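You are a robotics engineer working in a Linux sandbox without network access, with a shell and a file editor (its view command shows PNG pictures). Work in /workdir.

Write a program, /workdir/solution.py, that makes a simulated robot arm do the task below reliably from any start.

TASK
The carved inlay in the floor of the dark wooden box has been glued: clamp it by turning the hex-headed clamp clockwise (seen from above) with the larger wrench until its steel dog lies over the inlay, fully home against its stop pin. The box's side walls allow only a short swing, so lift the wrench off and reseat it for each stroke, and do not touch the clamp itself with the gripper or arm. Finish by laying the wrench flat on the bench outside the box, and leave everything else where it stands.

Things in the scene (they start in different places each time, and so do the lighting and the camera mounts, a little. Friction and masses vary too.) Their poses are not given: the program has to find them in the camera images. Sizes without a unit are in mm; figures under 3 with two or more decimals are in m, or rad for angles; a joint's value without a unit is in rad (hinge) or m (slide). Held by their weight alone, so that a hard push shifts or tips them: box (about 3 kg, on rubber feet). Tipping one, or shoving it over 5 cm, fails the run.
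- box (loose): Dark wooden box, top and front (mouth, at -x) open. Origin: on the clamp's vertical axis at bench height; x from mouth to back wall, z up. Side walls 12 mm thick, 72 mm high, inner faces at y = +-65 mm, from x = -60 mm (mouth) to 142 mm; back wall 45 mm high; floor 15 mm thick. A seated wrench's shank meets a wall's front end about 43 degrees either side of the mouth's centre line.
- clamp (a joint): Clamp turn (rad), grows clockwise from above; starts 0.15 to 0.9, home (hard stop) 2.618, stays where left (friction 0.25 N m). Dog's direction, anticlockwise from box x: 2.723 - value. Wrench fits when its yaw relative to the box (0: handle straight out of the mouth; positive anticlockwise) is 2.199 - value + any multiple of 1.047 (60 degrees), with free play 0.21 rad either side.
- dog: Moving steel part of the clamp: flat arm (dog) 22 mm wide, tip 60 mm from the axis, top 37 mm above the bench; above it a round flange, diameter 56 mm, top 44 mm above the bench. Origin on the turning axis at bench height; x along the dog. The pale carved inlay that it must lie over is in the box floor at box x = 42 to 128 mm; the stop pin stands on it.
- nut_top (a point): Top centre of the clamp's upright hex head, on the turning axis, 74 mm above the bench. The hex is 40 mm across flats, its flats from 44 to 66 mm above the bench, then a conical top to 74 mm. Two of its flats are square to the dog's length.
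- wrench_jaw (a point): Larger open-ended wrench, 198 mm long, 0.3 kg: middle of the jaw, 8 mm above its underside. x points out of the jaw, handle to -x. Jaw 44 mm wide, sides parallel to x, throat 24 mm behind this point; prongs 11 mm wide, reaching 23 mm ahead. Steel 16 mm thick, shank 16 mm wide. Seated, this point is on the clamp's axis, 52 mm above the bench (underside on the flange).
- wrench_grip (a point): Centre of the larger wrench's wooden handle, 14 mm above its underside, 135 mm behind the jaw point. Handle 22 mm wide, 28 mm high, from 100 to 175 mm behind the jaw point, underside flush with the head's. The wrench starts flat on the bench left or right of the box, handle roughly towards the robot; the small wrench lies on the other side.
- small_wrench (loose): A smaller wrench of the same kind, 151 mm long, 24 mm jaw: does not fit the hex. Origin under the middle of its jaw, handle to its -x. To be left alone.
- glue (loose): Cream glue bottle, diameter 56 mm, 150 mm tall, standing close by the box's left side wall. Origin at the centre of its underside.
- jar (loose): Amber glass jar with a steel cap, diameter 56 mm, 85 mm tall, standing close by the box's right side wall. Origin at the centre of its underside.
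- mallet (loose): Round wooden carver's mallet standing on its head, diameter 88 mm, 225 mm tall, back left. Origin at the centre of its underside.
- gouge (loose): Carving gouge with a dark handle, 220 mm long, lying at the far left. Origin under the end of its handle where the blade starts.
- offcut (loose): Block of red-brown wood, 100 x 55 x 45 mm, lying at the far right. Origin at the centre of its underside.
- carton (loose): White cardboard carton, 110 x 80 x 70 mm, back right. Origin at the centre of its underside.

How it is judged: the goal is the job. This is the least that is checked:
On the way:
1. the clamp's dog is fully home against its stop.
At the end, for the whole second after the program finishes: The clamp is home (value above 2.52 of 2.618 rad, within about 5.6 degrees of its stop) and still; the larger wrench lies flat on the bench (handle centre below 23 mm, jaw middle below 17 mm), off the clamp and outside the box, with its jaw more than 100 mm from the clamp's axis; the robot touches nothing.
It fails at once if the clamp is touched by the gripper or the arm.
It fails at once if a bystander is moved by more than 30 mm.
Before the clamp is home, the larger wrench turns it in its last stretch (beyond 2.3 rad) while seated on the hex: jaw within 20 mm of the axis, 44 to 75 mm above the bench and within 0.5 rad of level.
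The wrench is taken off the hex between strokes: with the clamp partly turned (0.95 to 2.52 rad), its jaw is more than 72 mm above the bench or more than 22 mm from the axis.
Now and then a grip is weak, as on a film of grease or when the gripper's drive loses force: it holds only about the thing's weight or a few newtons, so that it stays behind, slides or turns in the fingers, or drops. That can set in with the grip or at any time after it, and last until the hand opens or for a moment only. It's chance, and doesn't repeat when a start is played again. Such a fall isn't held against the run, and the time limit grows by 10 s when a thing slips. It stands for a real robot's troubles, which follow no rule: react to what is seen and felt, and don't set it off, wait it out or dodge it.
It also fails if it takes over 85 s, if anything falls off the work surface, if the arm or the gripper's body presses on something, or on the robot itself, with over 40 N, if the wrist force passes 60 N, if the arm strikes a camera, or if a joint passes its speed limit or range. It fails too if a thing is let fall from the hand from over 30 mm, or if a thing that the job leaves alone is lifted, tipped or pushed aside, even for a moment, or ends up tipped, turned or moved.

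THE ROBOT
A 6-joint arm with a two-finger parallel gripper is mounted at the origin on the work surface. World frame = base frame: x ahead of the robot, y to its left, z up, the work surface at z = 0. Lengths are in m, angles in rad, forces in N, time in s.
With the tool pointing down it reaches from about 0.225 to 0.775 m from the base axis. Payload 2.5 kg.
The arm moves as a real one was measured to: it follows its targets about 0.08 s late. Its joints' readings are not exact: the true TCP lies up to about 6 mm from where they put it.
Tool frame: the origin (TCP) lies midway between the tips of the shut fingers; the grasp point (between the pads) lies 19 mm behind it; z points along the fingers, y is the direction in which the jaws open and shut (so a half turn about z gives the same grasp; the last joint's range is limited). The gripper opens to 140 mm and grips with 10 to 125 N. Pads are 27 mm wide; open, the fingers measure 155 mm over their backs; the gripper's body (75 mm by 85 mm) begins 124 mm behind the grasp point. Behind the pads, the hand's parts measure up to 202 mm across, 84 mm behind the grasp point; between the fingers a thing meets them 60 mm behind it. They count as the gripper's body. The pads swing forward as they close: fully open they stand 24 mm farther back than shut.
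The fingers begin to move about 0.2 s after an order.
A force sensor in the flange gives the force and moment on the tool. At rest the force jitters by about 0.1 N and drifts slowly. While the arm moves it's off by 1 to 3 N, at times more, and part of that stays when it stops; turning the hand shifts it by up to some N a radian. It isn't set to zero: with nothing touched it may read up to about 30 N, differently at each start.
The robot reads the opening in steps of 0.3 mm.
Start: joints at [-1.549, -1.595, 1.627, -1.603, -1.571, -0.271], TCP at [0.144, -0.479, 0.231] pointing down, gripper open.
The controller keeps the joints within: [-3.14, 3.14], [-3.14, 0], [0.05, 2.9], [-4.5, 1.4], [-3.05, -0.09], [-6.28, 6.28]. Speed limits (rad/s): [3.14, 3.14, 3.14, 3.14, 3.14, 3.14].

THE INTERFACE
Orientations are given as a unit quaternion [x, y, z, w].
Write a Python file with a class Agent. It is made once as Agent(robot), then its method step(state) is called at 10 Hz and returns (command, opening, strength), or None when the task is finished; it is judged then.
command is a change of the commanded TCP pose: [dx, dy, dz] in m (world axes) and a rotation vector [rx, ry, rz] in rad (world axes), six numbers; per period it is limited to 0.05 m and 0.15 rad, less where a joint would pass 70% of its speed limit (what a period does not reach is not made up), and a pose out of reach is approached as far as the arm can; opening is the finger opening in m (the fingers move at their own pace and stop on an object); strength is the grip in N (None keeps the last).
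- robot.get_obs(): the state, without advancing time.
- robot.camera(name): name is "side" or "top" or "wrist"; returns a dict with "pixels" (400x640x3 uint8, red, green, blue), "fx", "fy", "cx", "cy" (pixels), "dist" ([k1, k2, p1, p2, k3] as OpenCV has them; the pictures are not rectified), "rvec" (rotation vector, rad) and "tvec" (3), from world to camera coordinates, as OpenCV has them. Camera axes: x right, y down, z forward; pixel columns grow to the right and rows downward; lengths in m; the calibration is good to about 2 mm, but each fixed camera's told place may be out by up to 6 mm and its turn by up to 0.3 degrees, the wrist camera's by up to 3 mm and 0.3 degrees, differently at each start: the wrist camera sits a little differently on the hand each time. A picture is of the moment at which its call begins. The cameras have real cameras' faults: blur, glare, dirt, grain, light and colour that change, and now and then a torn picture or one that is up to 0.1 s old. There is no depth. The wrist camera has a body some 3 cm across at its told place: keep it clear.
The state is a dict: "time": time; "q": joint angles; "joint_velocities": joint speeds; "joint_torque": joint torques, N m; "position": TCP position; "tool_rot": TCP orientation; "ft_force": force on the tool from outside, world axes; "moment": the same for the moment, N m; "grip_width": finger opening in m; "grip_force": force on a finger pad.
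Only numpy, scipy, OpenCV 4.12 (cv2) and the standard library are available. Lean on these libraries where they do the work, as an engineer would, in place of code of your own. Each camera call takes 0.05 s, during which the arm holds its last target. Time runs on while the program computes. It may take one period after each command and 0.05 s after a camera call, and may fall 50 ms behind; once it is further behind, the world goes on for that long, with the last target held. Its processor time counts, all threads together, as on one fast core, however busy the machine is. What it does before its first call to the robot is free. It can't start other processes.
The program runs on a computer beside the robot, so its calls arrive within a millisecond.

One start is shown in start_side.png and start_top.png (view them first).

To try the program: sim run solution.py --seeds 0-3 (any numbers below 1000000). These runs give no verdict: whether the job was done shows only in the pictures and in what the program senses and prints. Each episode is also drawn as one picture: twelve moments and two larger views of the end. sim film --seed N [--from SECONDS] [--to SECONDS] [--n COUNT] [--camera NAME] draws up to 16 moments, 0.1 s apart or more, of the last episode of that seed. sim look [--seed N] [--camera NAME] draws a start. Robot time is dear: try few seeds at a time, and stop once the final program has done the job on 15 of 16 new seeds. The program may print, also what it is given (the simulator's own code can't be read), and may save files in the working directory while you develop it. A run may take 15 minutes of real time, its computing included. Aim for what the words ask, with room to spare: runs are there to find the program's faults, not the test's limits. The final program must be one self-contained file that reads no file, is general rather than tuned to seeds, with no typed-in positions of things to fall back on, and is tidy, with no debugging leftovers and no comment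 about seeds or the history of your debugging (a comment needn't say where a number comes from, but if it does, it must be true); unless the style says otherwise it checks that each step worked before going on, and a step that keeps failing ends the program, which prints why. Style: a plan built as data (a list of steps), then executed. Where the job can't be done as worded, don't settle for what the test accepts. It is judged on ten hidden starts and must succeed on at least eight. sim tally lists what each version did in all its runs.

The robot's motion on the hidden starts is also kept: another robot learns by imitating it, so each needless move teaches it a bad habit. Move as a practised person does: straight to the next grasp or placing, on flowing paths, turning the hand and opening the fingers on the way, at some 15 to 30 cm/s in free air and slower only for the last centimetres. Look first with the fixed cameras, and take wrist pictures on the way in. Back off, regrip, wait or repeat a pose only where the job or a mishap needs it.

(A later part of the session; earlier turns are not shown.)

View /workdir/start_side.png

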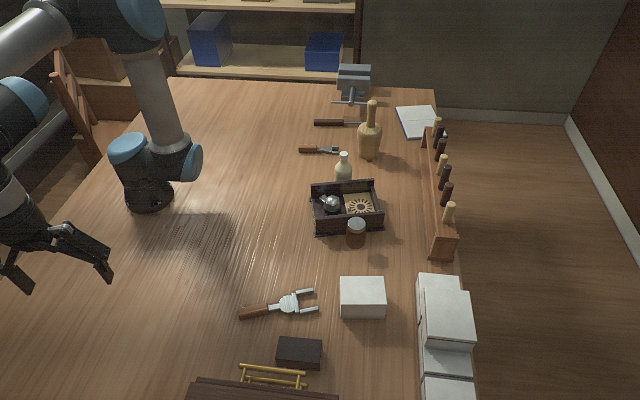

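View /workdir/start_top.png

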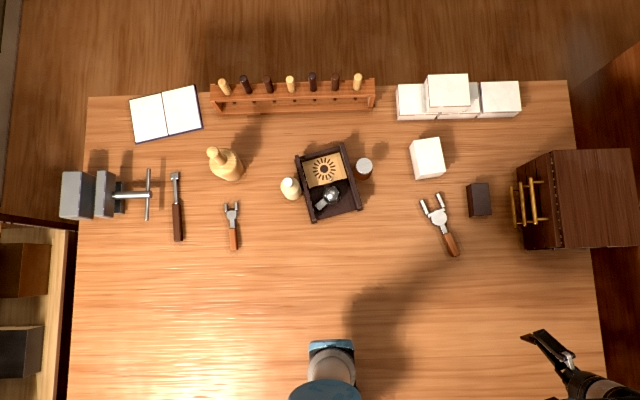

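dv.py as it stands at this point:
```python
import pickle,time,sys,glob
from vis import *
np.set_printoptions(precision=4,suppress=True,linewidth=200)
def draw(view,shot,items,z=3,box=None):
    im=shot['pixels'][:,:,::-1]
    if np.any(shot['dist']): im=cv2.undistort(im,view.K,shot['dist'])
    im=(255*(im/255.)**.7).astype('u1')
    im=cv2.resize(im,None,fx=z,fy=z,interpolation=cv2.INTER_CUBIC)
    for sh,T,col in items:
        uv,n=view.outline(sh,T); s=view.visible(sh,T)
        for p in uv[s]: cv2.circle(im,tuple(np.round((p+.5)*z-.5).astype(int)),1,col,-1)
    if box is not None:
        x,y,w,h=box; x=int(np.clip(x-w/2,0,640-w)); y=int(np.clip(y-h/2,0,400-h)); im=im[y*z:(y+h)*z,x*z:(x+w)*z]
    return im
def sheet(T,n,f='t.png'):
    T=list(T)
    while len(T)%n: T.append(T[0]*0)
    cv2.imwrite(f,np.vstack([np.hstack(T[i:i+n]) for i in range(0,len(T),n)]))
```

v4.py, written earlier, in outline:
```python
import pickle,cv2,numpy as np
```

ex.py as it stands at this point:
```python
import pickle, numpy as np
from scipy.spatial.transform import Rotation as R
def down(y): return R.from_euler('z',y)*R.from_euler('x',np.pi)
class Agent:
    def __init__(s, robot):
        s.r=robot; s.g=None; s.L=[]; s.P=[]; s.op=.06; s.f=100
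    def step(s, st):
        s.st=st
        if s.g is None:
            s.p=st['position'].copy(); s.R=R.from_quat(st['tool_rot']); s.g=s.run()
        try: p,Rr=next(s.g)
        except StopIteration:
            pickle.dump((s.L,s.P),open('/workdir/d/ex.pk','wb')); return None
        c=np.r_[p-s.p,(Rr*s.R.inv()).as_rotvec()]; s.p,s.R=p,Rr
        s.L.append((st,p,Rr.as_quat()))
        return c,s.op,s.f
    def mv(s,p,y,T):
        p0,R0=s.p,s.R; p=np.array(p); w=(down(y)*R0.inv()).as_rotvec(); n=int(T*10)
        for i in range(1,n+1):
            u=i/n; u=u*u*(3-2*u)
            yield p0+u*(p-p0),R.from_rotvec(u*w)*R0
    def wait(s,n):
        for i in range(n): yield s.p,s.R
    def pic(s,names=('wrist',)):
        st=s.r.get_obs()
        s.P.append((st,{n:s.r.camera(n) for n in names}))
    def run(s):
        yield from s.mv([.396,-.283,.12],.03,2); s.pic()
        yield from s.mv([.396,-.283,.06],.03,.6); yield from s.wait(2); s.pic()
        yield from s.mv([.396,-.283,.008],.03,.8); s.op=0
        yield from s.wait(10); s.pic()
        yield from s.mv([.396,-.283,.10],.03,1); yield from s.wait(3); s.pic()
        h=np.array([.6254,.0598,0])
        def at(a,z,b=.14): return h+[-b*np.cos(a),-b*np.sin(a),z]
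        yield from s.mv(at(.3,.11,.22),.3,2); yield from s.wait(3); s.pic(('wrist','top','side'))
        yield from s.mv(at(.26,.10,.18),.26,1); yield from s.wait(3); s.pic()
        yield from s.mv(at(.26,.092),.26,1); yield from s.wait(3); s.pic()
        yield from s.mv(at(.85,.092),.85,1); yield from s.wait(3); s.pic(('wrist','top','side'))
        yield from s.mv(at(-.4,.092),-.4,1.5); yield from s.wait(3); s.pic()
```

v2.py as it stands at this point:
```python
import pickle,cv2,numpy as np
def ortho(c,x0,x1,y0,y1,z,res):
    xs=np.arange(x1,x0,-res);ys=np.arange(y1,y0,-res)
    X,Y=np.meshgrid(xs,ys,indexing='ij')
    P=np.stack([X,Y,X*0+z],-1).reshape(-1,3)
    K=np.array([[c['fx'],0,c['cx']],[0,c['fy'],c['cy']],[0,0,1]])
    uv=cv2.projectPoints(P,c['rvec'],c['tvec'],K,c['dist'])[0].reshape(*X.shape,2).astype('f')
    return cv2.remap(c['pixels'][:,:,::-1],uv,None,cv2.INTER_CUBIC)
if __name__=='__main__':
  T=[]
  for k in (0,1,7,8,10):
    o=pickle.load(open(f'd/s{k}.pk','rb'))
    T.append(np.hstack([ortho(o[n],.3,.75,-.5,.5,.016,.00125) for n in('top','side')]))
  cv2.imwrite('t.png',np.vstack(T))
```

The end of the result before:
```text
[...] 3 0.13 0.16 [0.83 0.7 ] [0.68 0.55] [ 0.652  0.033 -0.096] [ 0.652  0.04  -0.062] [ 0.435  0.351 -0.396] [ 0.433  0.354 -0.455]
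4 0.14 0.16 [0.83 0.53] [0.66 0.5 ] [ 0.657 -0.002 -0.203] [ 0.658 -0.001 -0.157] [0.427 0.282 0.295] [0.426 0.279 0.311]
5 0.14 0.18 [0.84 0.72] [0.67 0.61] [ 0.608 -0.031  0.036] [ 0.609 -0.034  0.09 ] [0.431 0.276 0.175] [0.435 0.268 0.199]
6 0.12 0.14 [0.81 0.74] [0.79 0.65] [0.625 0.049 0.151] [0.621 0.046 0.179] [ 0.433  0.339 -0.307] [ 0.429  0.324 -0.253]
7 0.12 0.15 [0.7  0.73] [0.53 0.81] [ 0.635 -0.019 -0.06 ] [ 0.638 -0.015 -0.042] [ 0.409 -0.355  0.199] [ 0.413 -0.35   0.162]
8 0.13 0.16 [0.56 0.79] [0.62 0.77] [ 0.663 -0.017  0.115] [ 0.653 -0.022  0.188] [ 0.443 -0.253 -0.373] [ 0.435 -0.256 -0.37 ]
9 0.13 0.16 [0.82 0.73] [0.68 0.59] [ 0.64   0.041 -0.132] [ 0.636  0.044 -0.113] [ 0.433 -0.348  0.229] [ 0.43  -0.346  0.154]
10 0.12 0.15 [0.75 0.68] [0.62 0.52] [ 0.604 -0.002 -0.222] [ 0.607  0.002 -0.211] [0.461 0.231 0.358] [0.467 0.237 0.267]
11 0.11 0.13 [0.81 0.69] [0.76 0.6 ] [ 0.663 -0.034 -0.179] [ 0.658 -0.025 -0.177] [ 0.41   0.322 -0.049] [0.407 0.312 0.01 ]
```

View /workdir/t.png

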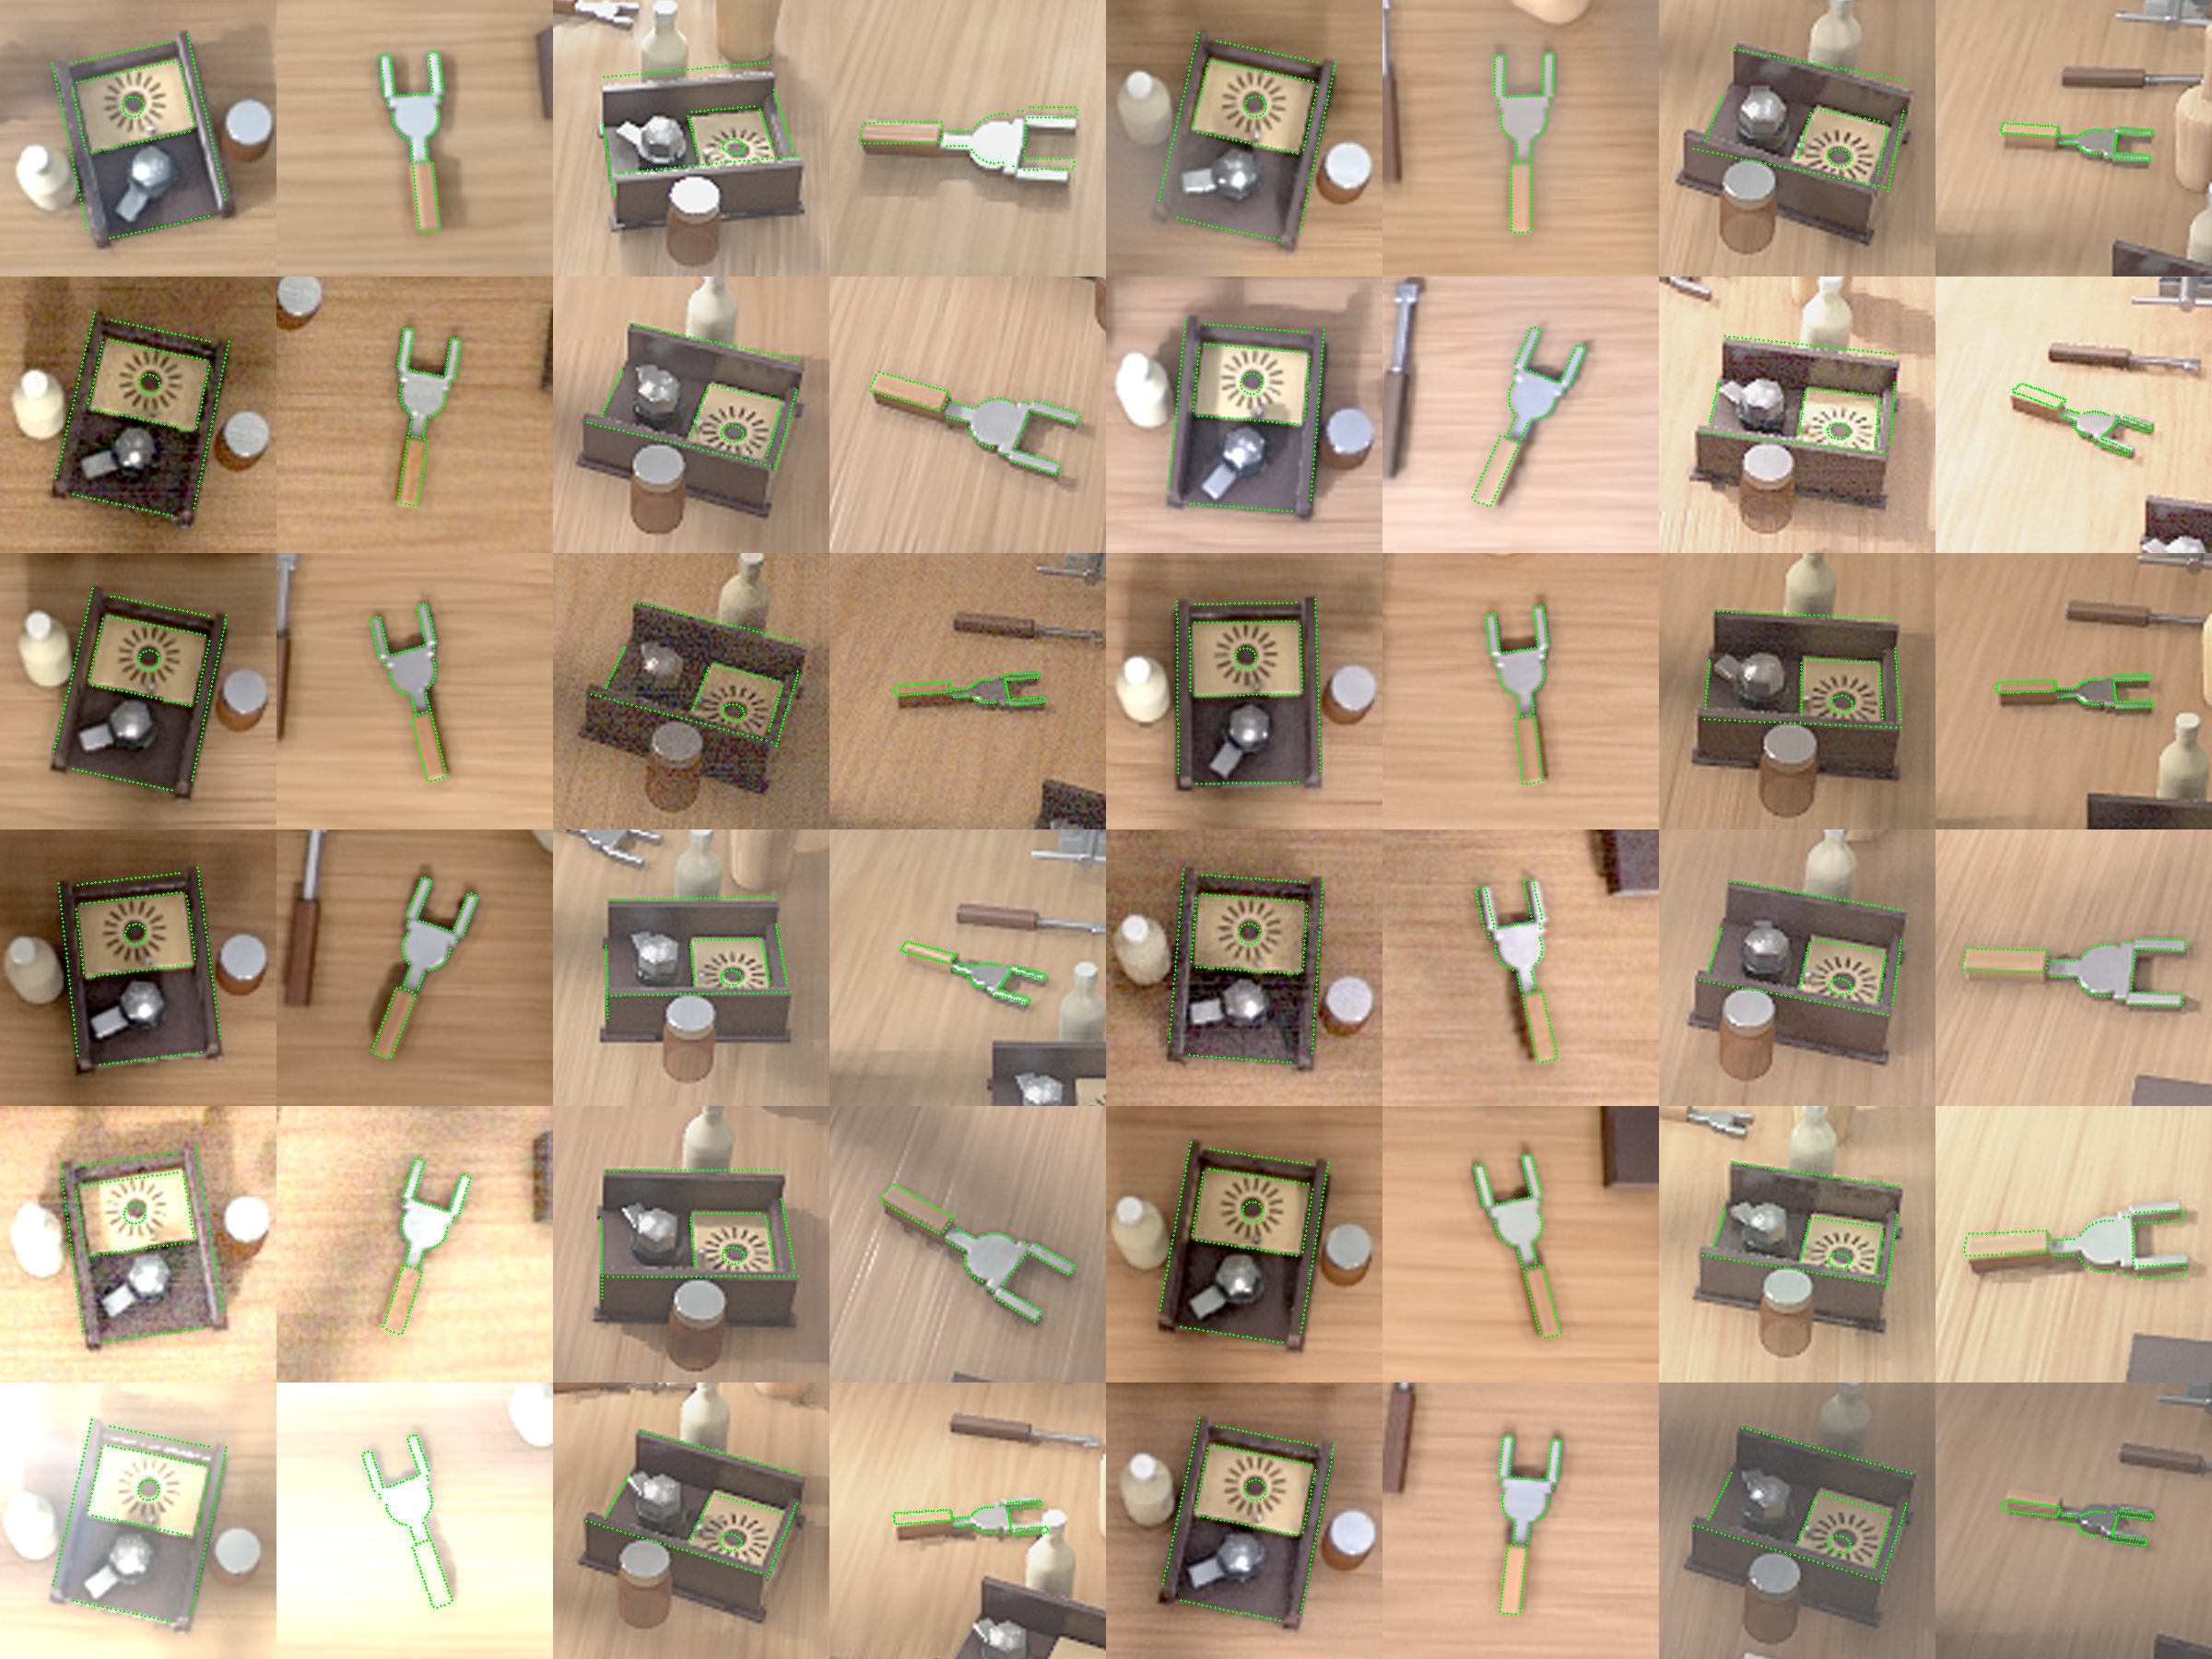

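```bash
cd /workdir; (cat vis.py; cat <<'E'
import pickle
R=Rotation
def down(y): return R.from_euler('z',y)*R.from_euler('x',np.pi)
E
sed -n '/^class Agent/,/def run/p' ex.py | sed "s#'/workdir/d/ex.pk'#'/workdir/d/bx%d.pk'%int(abs(s.B[1,3])*1e4)#; s/(s.L,s.P)/(s.B,s.P)/"; cat <<'E'
        V=[View(s.r.camera(n)) for n in('top','side')]
        fb,mb=locate(V,BOX,[level((.6,0,0),a) for a in np.arange(-.6,.61,.1)],grid(.18,.24,.008))
        B=s.B=fb[0]; y0=yaw_of(B); T=2.5
        for x,y,a in((-.1,0,0),(-.03,0,0),(.0,-.03,.7),(.0,.02,-.5),(-.11,-.08,.6)):
            yield from s.mv(apply(B,np.array([x,y,.16 if x>-.05 else .12])),y0+a,T); T=1.2; yield from s.wait(4); s.pic()
E
) > ex2.py; sim run ex2.py --seeds 2-4; ls d
cat > t2.py <<'E'
from dv import *
out=[]
for f in sorted(glob.glob('d/bx*.pk')):
    B,P=pickle.load(open(f,'rb'))
    for st,c in P:
        v=View(c['wrist']); H=pose(st['position'],Rotation.from_quat(st['tool_rot']).as_rotvec()); v.covers=[(HAND,H,0.003)]
        g=search(v,BOX,[B@level((0,0,0),a) for a in np.arange(-.12,.13,.04)],grid(.024,.024,.003),1.5,1)[0]
        T=fit([v],BOX,g,(.02,.02,.005,.003,.003,.2),(5,4,3,3,2,2,2))
        print(T[:3,3],rotvec_of(T),v.score(BOX,T))
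        out.append(draw(v,c['wrist'],[(BOX,T,(0,255,0))],2,(*v.project(apply(T,np.array([.04,0,.03]))),210,210)))
sheet(out,5)
E
python3 t2.py
```

View /workdir/t.png

```text
seed 2: ran (11.01 s, 0.06 s of it while the program computed)
  peaks (forces smoothed over 0.04 s; joint_speed as a share of its limit): {'wrist_N': 0.88, 'joint_speed': 0.51}
seed 3: ran (11.02 s, 0.07 s of it while the program computed)
  peaks (forces smoothed over 0.04 s; joint_speed as a share of its limit): {'wrist_N': 0.84, 'joint_speed': 0.53}
seed 4: ran (11.02 s, 0.07 s of it while the program computed)
  peaks (forces smoothed over 0.04 s; joint_speed as a share of its limit): {'wrist_N': 0.92, 'joint_speed': 0.5}
seed 2 drawn, picture: /workdir/pics/film_17_2.png
seed 3 drawn, picture: /workdir/pics/film_17_3.png
seed 4 drawn, picture: /workdir/pics/film_17_4.png
3 run
bx16.pk
bx211.pk
bx313.pk
ex.pk
ex0.pk
ex1.pk
s0.pk
s1.pk
s10.pk
s11.pk
s2.pk
s3.pk
s4.pk
s5.pk
s6.pk
s7.pk
s8.pk
s9.pk
[ 0.6689  0.0025 -0.0006] [-0.0001 -0.0005 -0.1902] 0.8213289380073547
[ 0.6705  0.0011 -0.0008] [-0.0001 -0.0004 -0.1935] 0.7677844762802124
[ 0.6682 -0.0001  0.0011] [-0.0004 -0.0002 -0.1885] 0.7976968288421631
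[0.6688 0.0012 0.001 ] [ 0.0004 -0.0001 -0.1945] 0.8054094910621643
[ 0.6681  0.0026 -0.0002] [ 0.0012 -0.0001 -0.1828] 0.7700752019882202
[ 0.6222 -0.0221  0.0026] [-0.0005 -0.0007 -0.1961] 0.7751917839050293
[ 0.6214 -0.0229  0.0025] [-0.0008 -0.0004 -0.1949] 0.8288851976394653
[ 0.6219 -0.0257  0.0035] [-0.0007 -0.0001 -0.1902] 0.8294837474822998
[ 0.6205 -0.0218  0.0019] [-0.0003 -0.0002 -0.1931] 0.8508945107460022
[ 0.6219 -0.0238  0.0018] [ 0.0004 -0.0003 -0.1823] 0.7674975395202637
[ 0.612  -0.0282  0.0029] [-0.0003 -0.0007  0.0577] 0.7353084683418274
[ 0.614  -0.0291  0.003 ] [-0.0002 -0.0004  0.0563] 0.8120729327201843
[ 0.6126 -0.0306  0.0041] [-0.0007 -0.0001  0.0567] 0.8172195553779602
[ 0.6118 -0.0287  0.0052] [ 0.0004 -0.0005  0.0536] 0.8417673110961914
[ 0.6113 -0.0285  0.0018] [ 0.0008 -0.      0.0604] 0.7930912375450134
```

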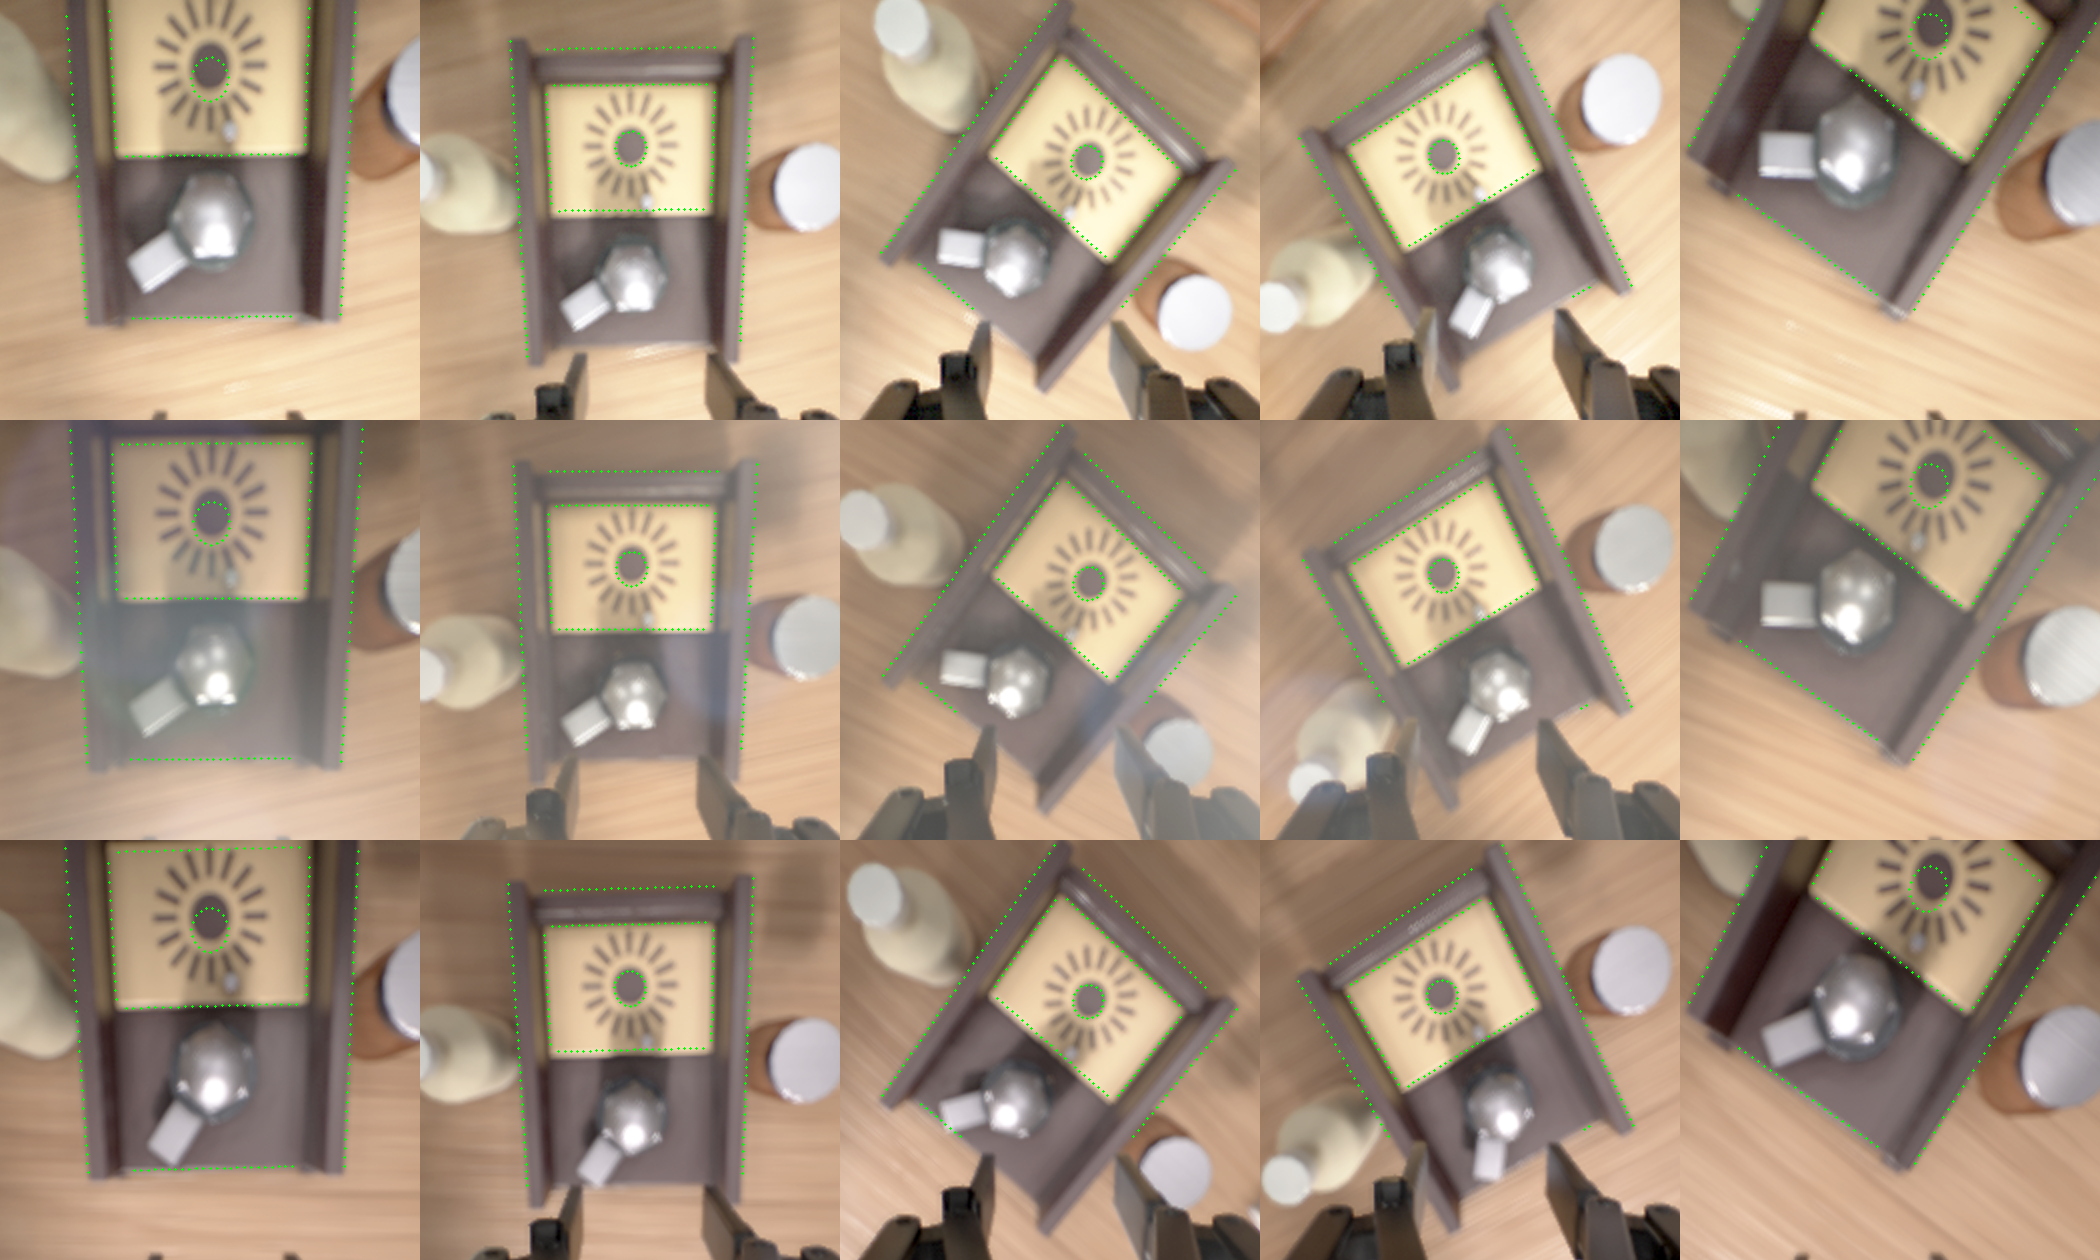

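```bash
cd /workdir; cat > t3.py <<'E'
from dv import *
from scipy.optimize import least_squares
names='zi hw xf xb cx r floor wall back zw dogtip dogw'.split()
p=np.array([18,63,42,128,85,12,-60,77,142,72,60,11.])
def mk(p,a):
    zi,hw,xf,xb,cx,r,fl,wall,back,zw,dt,dw=p
    L=lambda a,b,z,s,n:line(a,b,z,s,np.linalg.norm(np.subtract(a,b))/n)
    rows=mirrored(L((140,wall),(-58,wall),zw,-1,40)+L((fl,58),(fl,0),15,-1,12)+L((xf,58),(xf,0),zi,1,12)+L((xb,0),(xb,58),zi,1,12)+L((125,hw),(45,hw),zi,1,16)+L((back,0),(back,58),45,-1,12))+arc((cx,0),r,0,2*np.pi,zi,-1,r*2*np.pi/20)
    d=np.array(mirrored(L((58,dw),(31,dw),37,1,10)+L((dt,0),(dt,9),37,1,4)))
    Rz=np.array([[np.cos(a),-np.sin(a)],[np.sin(a),np.cos(a)]]); d[:,:2]=d[:,:2]@Rz.T; d[:,3:5]=d[:,3:5]@Rz.T
    return model(rows+list(map(tuple,d)),BOX.blocks/MM)
V=[];X=[];S=[]
for f in sorted(glob.glob('d/bx*.pk')):
    B,P=pickle.load(open(f,'rb'))
    for st,c in P:
        v=View(c['wrist']); H=pose(st['position'],Rotation.from_quat(st['tool_rot']).as_rotvec()); v.covers=[(HAND,H,0.003)]
        g=search(v,BOX,[B@level((0,0,0),a) for a in np.arange(-.12,.13,.04)],grid(.024,.024,.003),1.5,1)[0]
        T=fit([v],BOX,g,(.02,.02,.005,.003,.003,.2),(5,4,3,3,2,2,2))
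        A=np.arange(1.6,2.8,.02); a=A[np.argmax([v.scores(DOG,T@level((0,0,0),a),np.zeros((1,3)),1.)[0] for a in A])]
        V.append(v);X.append([*T[:3,3]*1e3,yaw_of(T),a]);S.append(c['wrist'])
X=np.array(X); p0=p.copy()
for it in range(4):
    C=[]
    for v,x in zip(V,X):
        m=mk(p,x[4]);T=level(x[:3]*1e-3,x[3]);uv,n=v.outline(m,T);o,s=v.find_edges(uv,n,m.shade,4 if it<2 else 2.5);s=s*v.visible(m,T)
        C.append((uv+o[:,None]*n,n,s))
    def res(q):
        p=q[:12];out=[(p-p0)/np.array([9,9,3,3,9,9,9,3,9,.3,3,3]),[(p[2]+p[3]-170)*10]]
        for v,x,(t,n,s) in zip(V,q[12:].reshape(-1,5),C):
            m=mk(p,x[4]);out.append(((v.project(apply(level(x[:3]*1e-3,x[3]),m.points))-t)*n).sum(1)*s)
        return np.concatenate(out)
    r=least_squares(res,np.r_[p,X.ravel()],loss='soft_l1',f_scale=.4,max_nfev=6,x_scale='jac');p=r.x[:12];X=r.x[12:].reshape(-1,5)
    print(dict(zip(names,p.round(1).tolist())),np.sqrt(np.mean(r.fun**2)))
print(X)
sheet([draw(v,s,[(mk(p,x[4]),level(x[:3]*1e-3,x[3]),(0,255,0))],2,(*v.project(x[:3]*1e-3+[.04,0,.03]),210,210)) for v,s,x in zip(V,S,X)],5)
from v4 import orth
cv2.imwrite('w.png',np.hstack([orth(S[i],X[i,:2]*1e-3,X[i,3],.03,.14,-.07,.07,(X[i,2]+p[0])*1e-3,.00025) for i in (0,5,10)]))
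E
sed -i 's/^L,P=/if __name__!="__main__": raise_=0\nL,P=/' v4.py; python3 - <<'E'
s=open('/workdir/v4.py').read(); open('/workdir/v4.py','w').write(s[:s.index('if __name__')])
E
time python3 t3.py
```

View /workdir/w.png

```text
{'zi': 18.0, 'hw': 63.0, 'xf': 42.0, 'xb': 128.0, 'cx': 85.0, 'r': 12.0, 'floor': -60.0, 'wall': 77.0, 'back': 142.0, 'zw': 72.0, 'dogtip': 60.0, 'dogw': 11.0} 0.8581808958431792
{'zi': 18.0, 'hw': 63.0, 'xf': 42.0, 'xb': 128.0, 'cx': 85.0, 'r': 12.0, 'floor': -60.0, 'wall': 77.0, 'back': 142.0, 'zw': 72.0, 'dogtip': 60.0, 'dogw': 11.0} 0.8581808958431792
{'zi': 18.0, 'hw': 63.0, 'xf': 42.0, 'xb': 128.0, 'cx': 85.0, 'r': 12.0, 'floor': -60.0, 'wall': 77.0, 'back': 142.0, 'zw': 72.0, 'dogtip': 60.0, 'dogw': 11.0} 0.6794048703767404
{'zi': 18.0, 'hw': 63.0, 'xf': 42.0, 'xb': 128.0, 'cx': 85.0, 'r': 12.0, 'floor': -60.0, 'wall': 77.0, 'back': 142.0, 'zw': 72.0, 'dogtip': 60.0, 'dogw': 11.0} 0.6794048703767404
[[668.8719   2.4958  -0.6203  -0.1902   2.16  ]
 [670.4865   1.0667  -0.8278  -0.1935   2.22  ]
 [668.1543  -0.0533   1.1254  -0.1885   2.16  ]
 [668.759    1.2127   1.0437  -0.1945   2.1   ]
 [668.0566   2.5851  -0.2435  -0.1828   2.16  ]
 [622.1701 -22.0966   2.595   -0.1961   2.18  ]
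 [621.3838 -22.8709   2.5403  -0.1949   2.18  ]
 [621.8749 -25.6939   3.5443  -0.1902   2.16  ]
 [620.4953 -21.8227   1.8846  -0.1931   1.62  ]
 [621.8911 -23.8392   1.796   -0.1823   2.16  ]
 [612.001  -28.202    2.8899   0.0577   2.52  ]
 [613.9591 -29.0818   2.9989   0.0563   2.56  ]
 [612.6186 -30.5764   4.0863   0.0567   2.5   ]
 [611.8485 -28.6766   5.2374   0.0536   2.02  ]
 [611.3351 -28.4759   1.8419   0.0604   2.52  ]]

real	0m5.613s
user	0m9.202s
sys	0m0.249s
```

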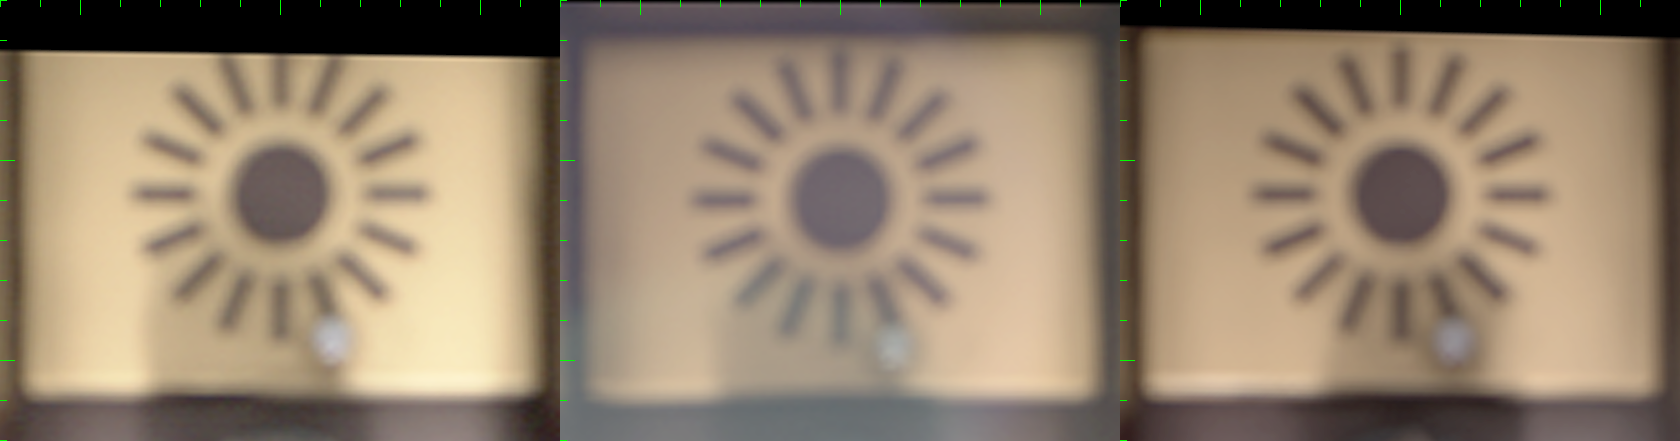

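```bash
cd /workdir; python3 - <<'E'
s=open('t3.py').read()
s=s.replace("r=least_squares(res,np.r_[p,X.ravel()],loss='soft_l1',f_scale=.4,max_nfev=6,x_scale='jac');p=r.x[:12];X=r.x[12:].reshape(-1,5)",
"""q=np.r_[p,X.ravel()];f=res(q);J=np.array([(res(q+1e-4*e)-f)/1e-4 for e in np.eye(len(q))]).T;d=q*0
    for _ in range(8):
        w=1/np.sqrt(1+((f+J@d)/.6)**2);w[:13]=1;d=-np.linalg.lstsq(J*w[:,None],f*w,rcond=None)[0]
    q=q+d;p=q[:12];X=q[12:].reshape(-1,5)""").replace("r.fun","res(q)").replace("range(4)","range(7)").replace("it<2","it<4").replace("128,85,12","128,89,12").replace("np.arange(1.6,2.8,.02)","np.arange(2.05,2.8,.02)")
open('t3.py','w').write(s)
E
python3 t3.py
```

View /workdir/t.png

```text
{'zi': 26.8, 'hw': 62.8, 'xf': 41.0, 'xb': 129.0, 'cx': 89.7, 'r': 11.8, 'floor': -58.4, 'wall': 77.8, 'back': 145.2, 'zw': 72.0, 'dogtip': 61.1, 'dogw': 12.2} 0.3368131308202053
{'zi': 26.9, 'hw': 62.7, 'xf': 41.0, 'xb': 129.0, 'cx': 89.6, 'r': 11.9, 'floor': -58.2, 'wall': 77.6, 'back': 145.2, 'zw': 72.0, 'dogtip': 61.0, 'dogw': 12.2} 0.3425517222137247
{'zi': 26.9, 'hw': 62.7, 'xf': 41.0, 'xb': 129.0, 'cx': 89.6, 'r': 11.9, 'floor': -58.2, 'wall': 77.6, 'back': 145.2, 'zw': 72.0, 'dogtip': 61.0, 'dogw': 12.2} 0.3420712930663486
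{'zi': 26.9, 'hw': 62.6, 'xf': 41.0, 'xb': 129.0, 'cx': 89.6, 'r': 11.9, 'floor': -58.2, 'wall': 77.6, 'back': 145.2, 'zw': 72.0, 'dogtip': 60.9, 'dogw': 12.2} 0.34197549683736894
{'zi': 26.8, 'hw': 62.7, 'xf': 41.0, 'xb': 129.0, 'cx': 89.6, 'r': 11.9, 'floor': -58.1, 'wall': 77.6, 'back': 145.1, 'zw': 72.0, 'dogtip': 60.9, 'dogw': 12.2} 0.2794865683543582
{'zi': 26.8, 'hw': 62.7, 'xf': 41.0, 'xb': 129.0, 'cx': 89.6, 'r': 11.9, 'floor': -58.1, 'wall': 77.6, 'back': 145.1, 'zw': 72.0, 'dogtip': 60.9, 'dogw': 12.2} 0.27815728730688527
{'zi': 26.8, 'hw': 62.7, 'xf': 41.0, 'xb': 129.0, 'cx': 89.6, 'r': 11.9, 'floor': -58.1, 'wall': 77.6, 'back': 145.1, 'zw': 72.0, 'dogtip': 60.9, 'dogw': 12.2} 0.27812998595054056
[[667.5849   2.7129  -2.2838  -0.1896   2.1205]
 [666.9659   1.8203  -2.5998  -0.193    2.1321]
 [666.0842   0.7373  -2.5493  -0.1905   2.1253]
 [666.8351   1.2157  -3.5836  -0.1906   2.116 ]
 [666.3059   2.9535  -1.7786  -0.1862   2.1185]
 [620.6383 -22.1204  -0.1651  -0.1904   2.1382]
 [619.8374 -22.7971  -1.7385  -0.1926   2.1424]
 [620.3292 -25.2668  -1.9527  -0.1913   2.1455]
 [619.4943 -22.0719  -3.0823  -0.189    2.05  ]
 [620.4784 -23.6621  -0.1446  -0.187    2.1336]
 [610.8045 -28.3121   1.1807   0.0584   2.4909]
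 [610.5416 -29.2178   1.3084   0.0574   2.5051]
 [609.7912 -30.6253   1.3278   0.0589   2.4914]
 [610.4657 -29.1018   0.7984   0.0562   2.05  ]
 [609.702  -28.5247   0.3959   0.0591   2.5019]]
```

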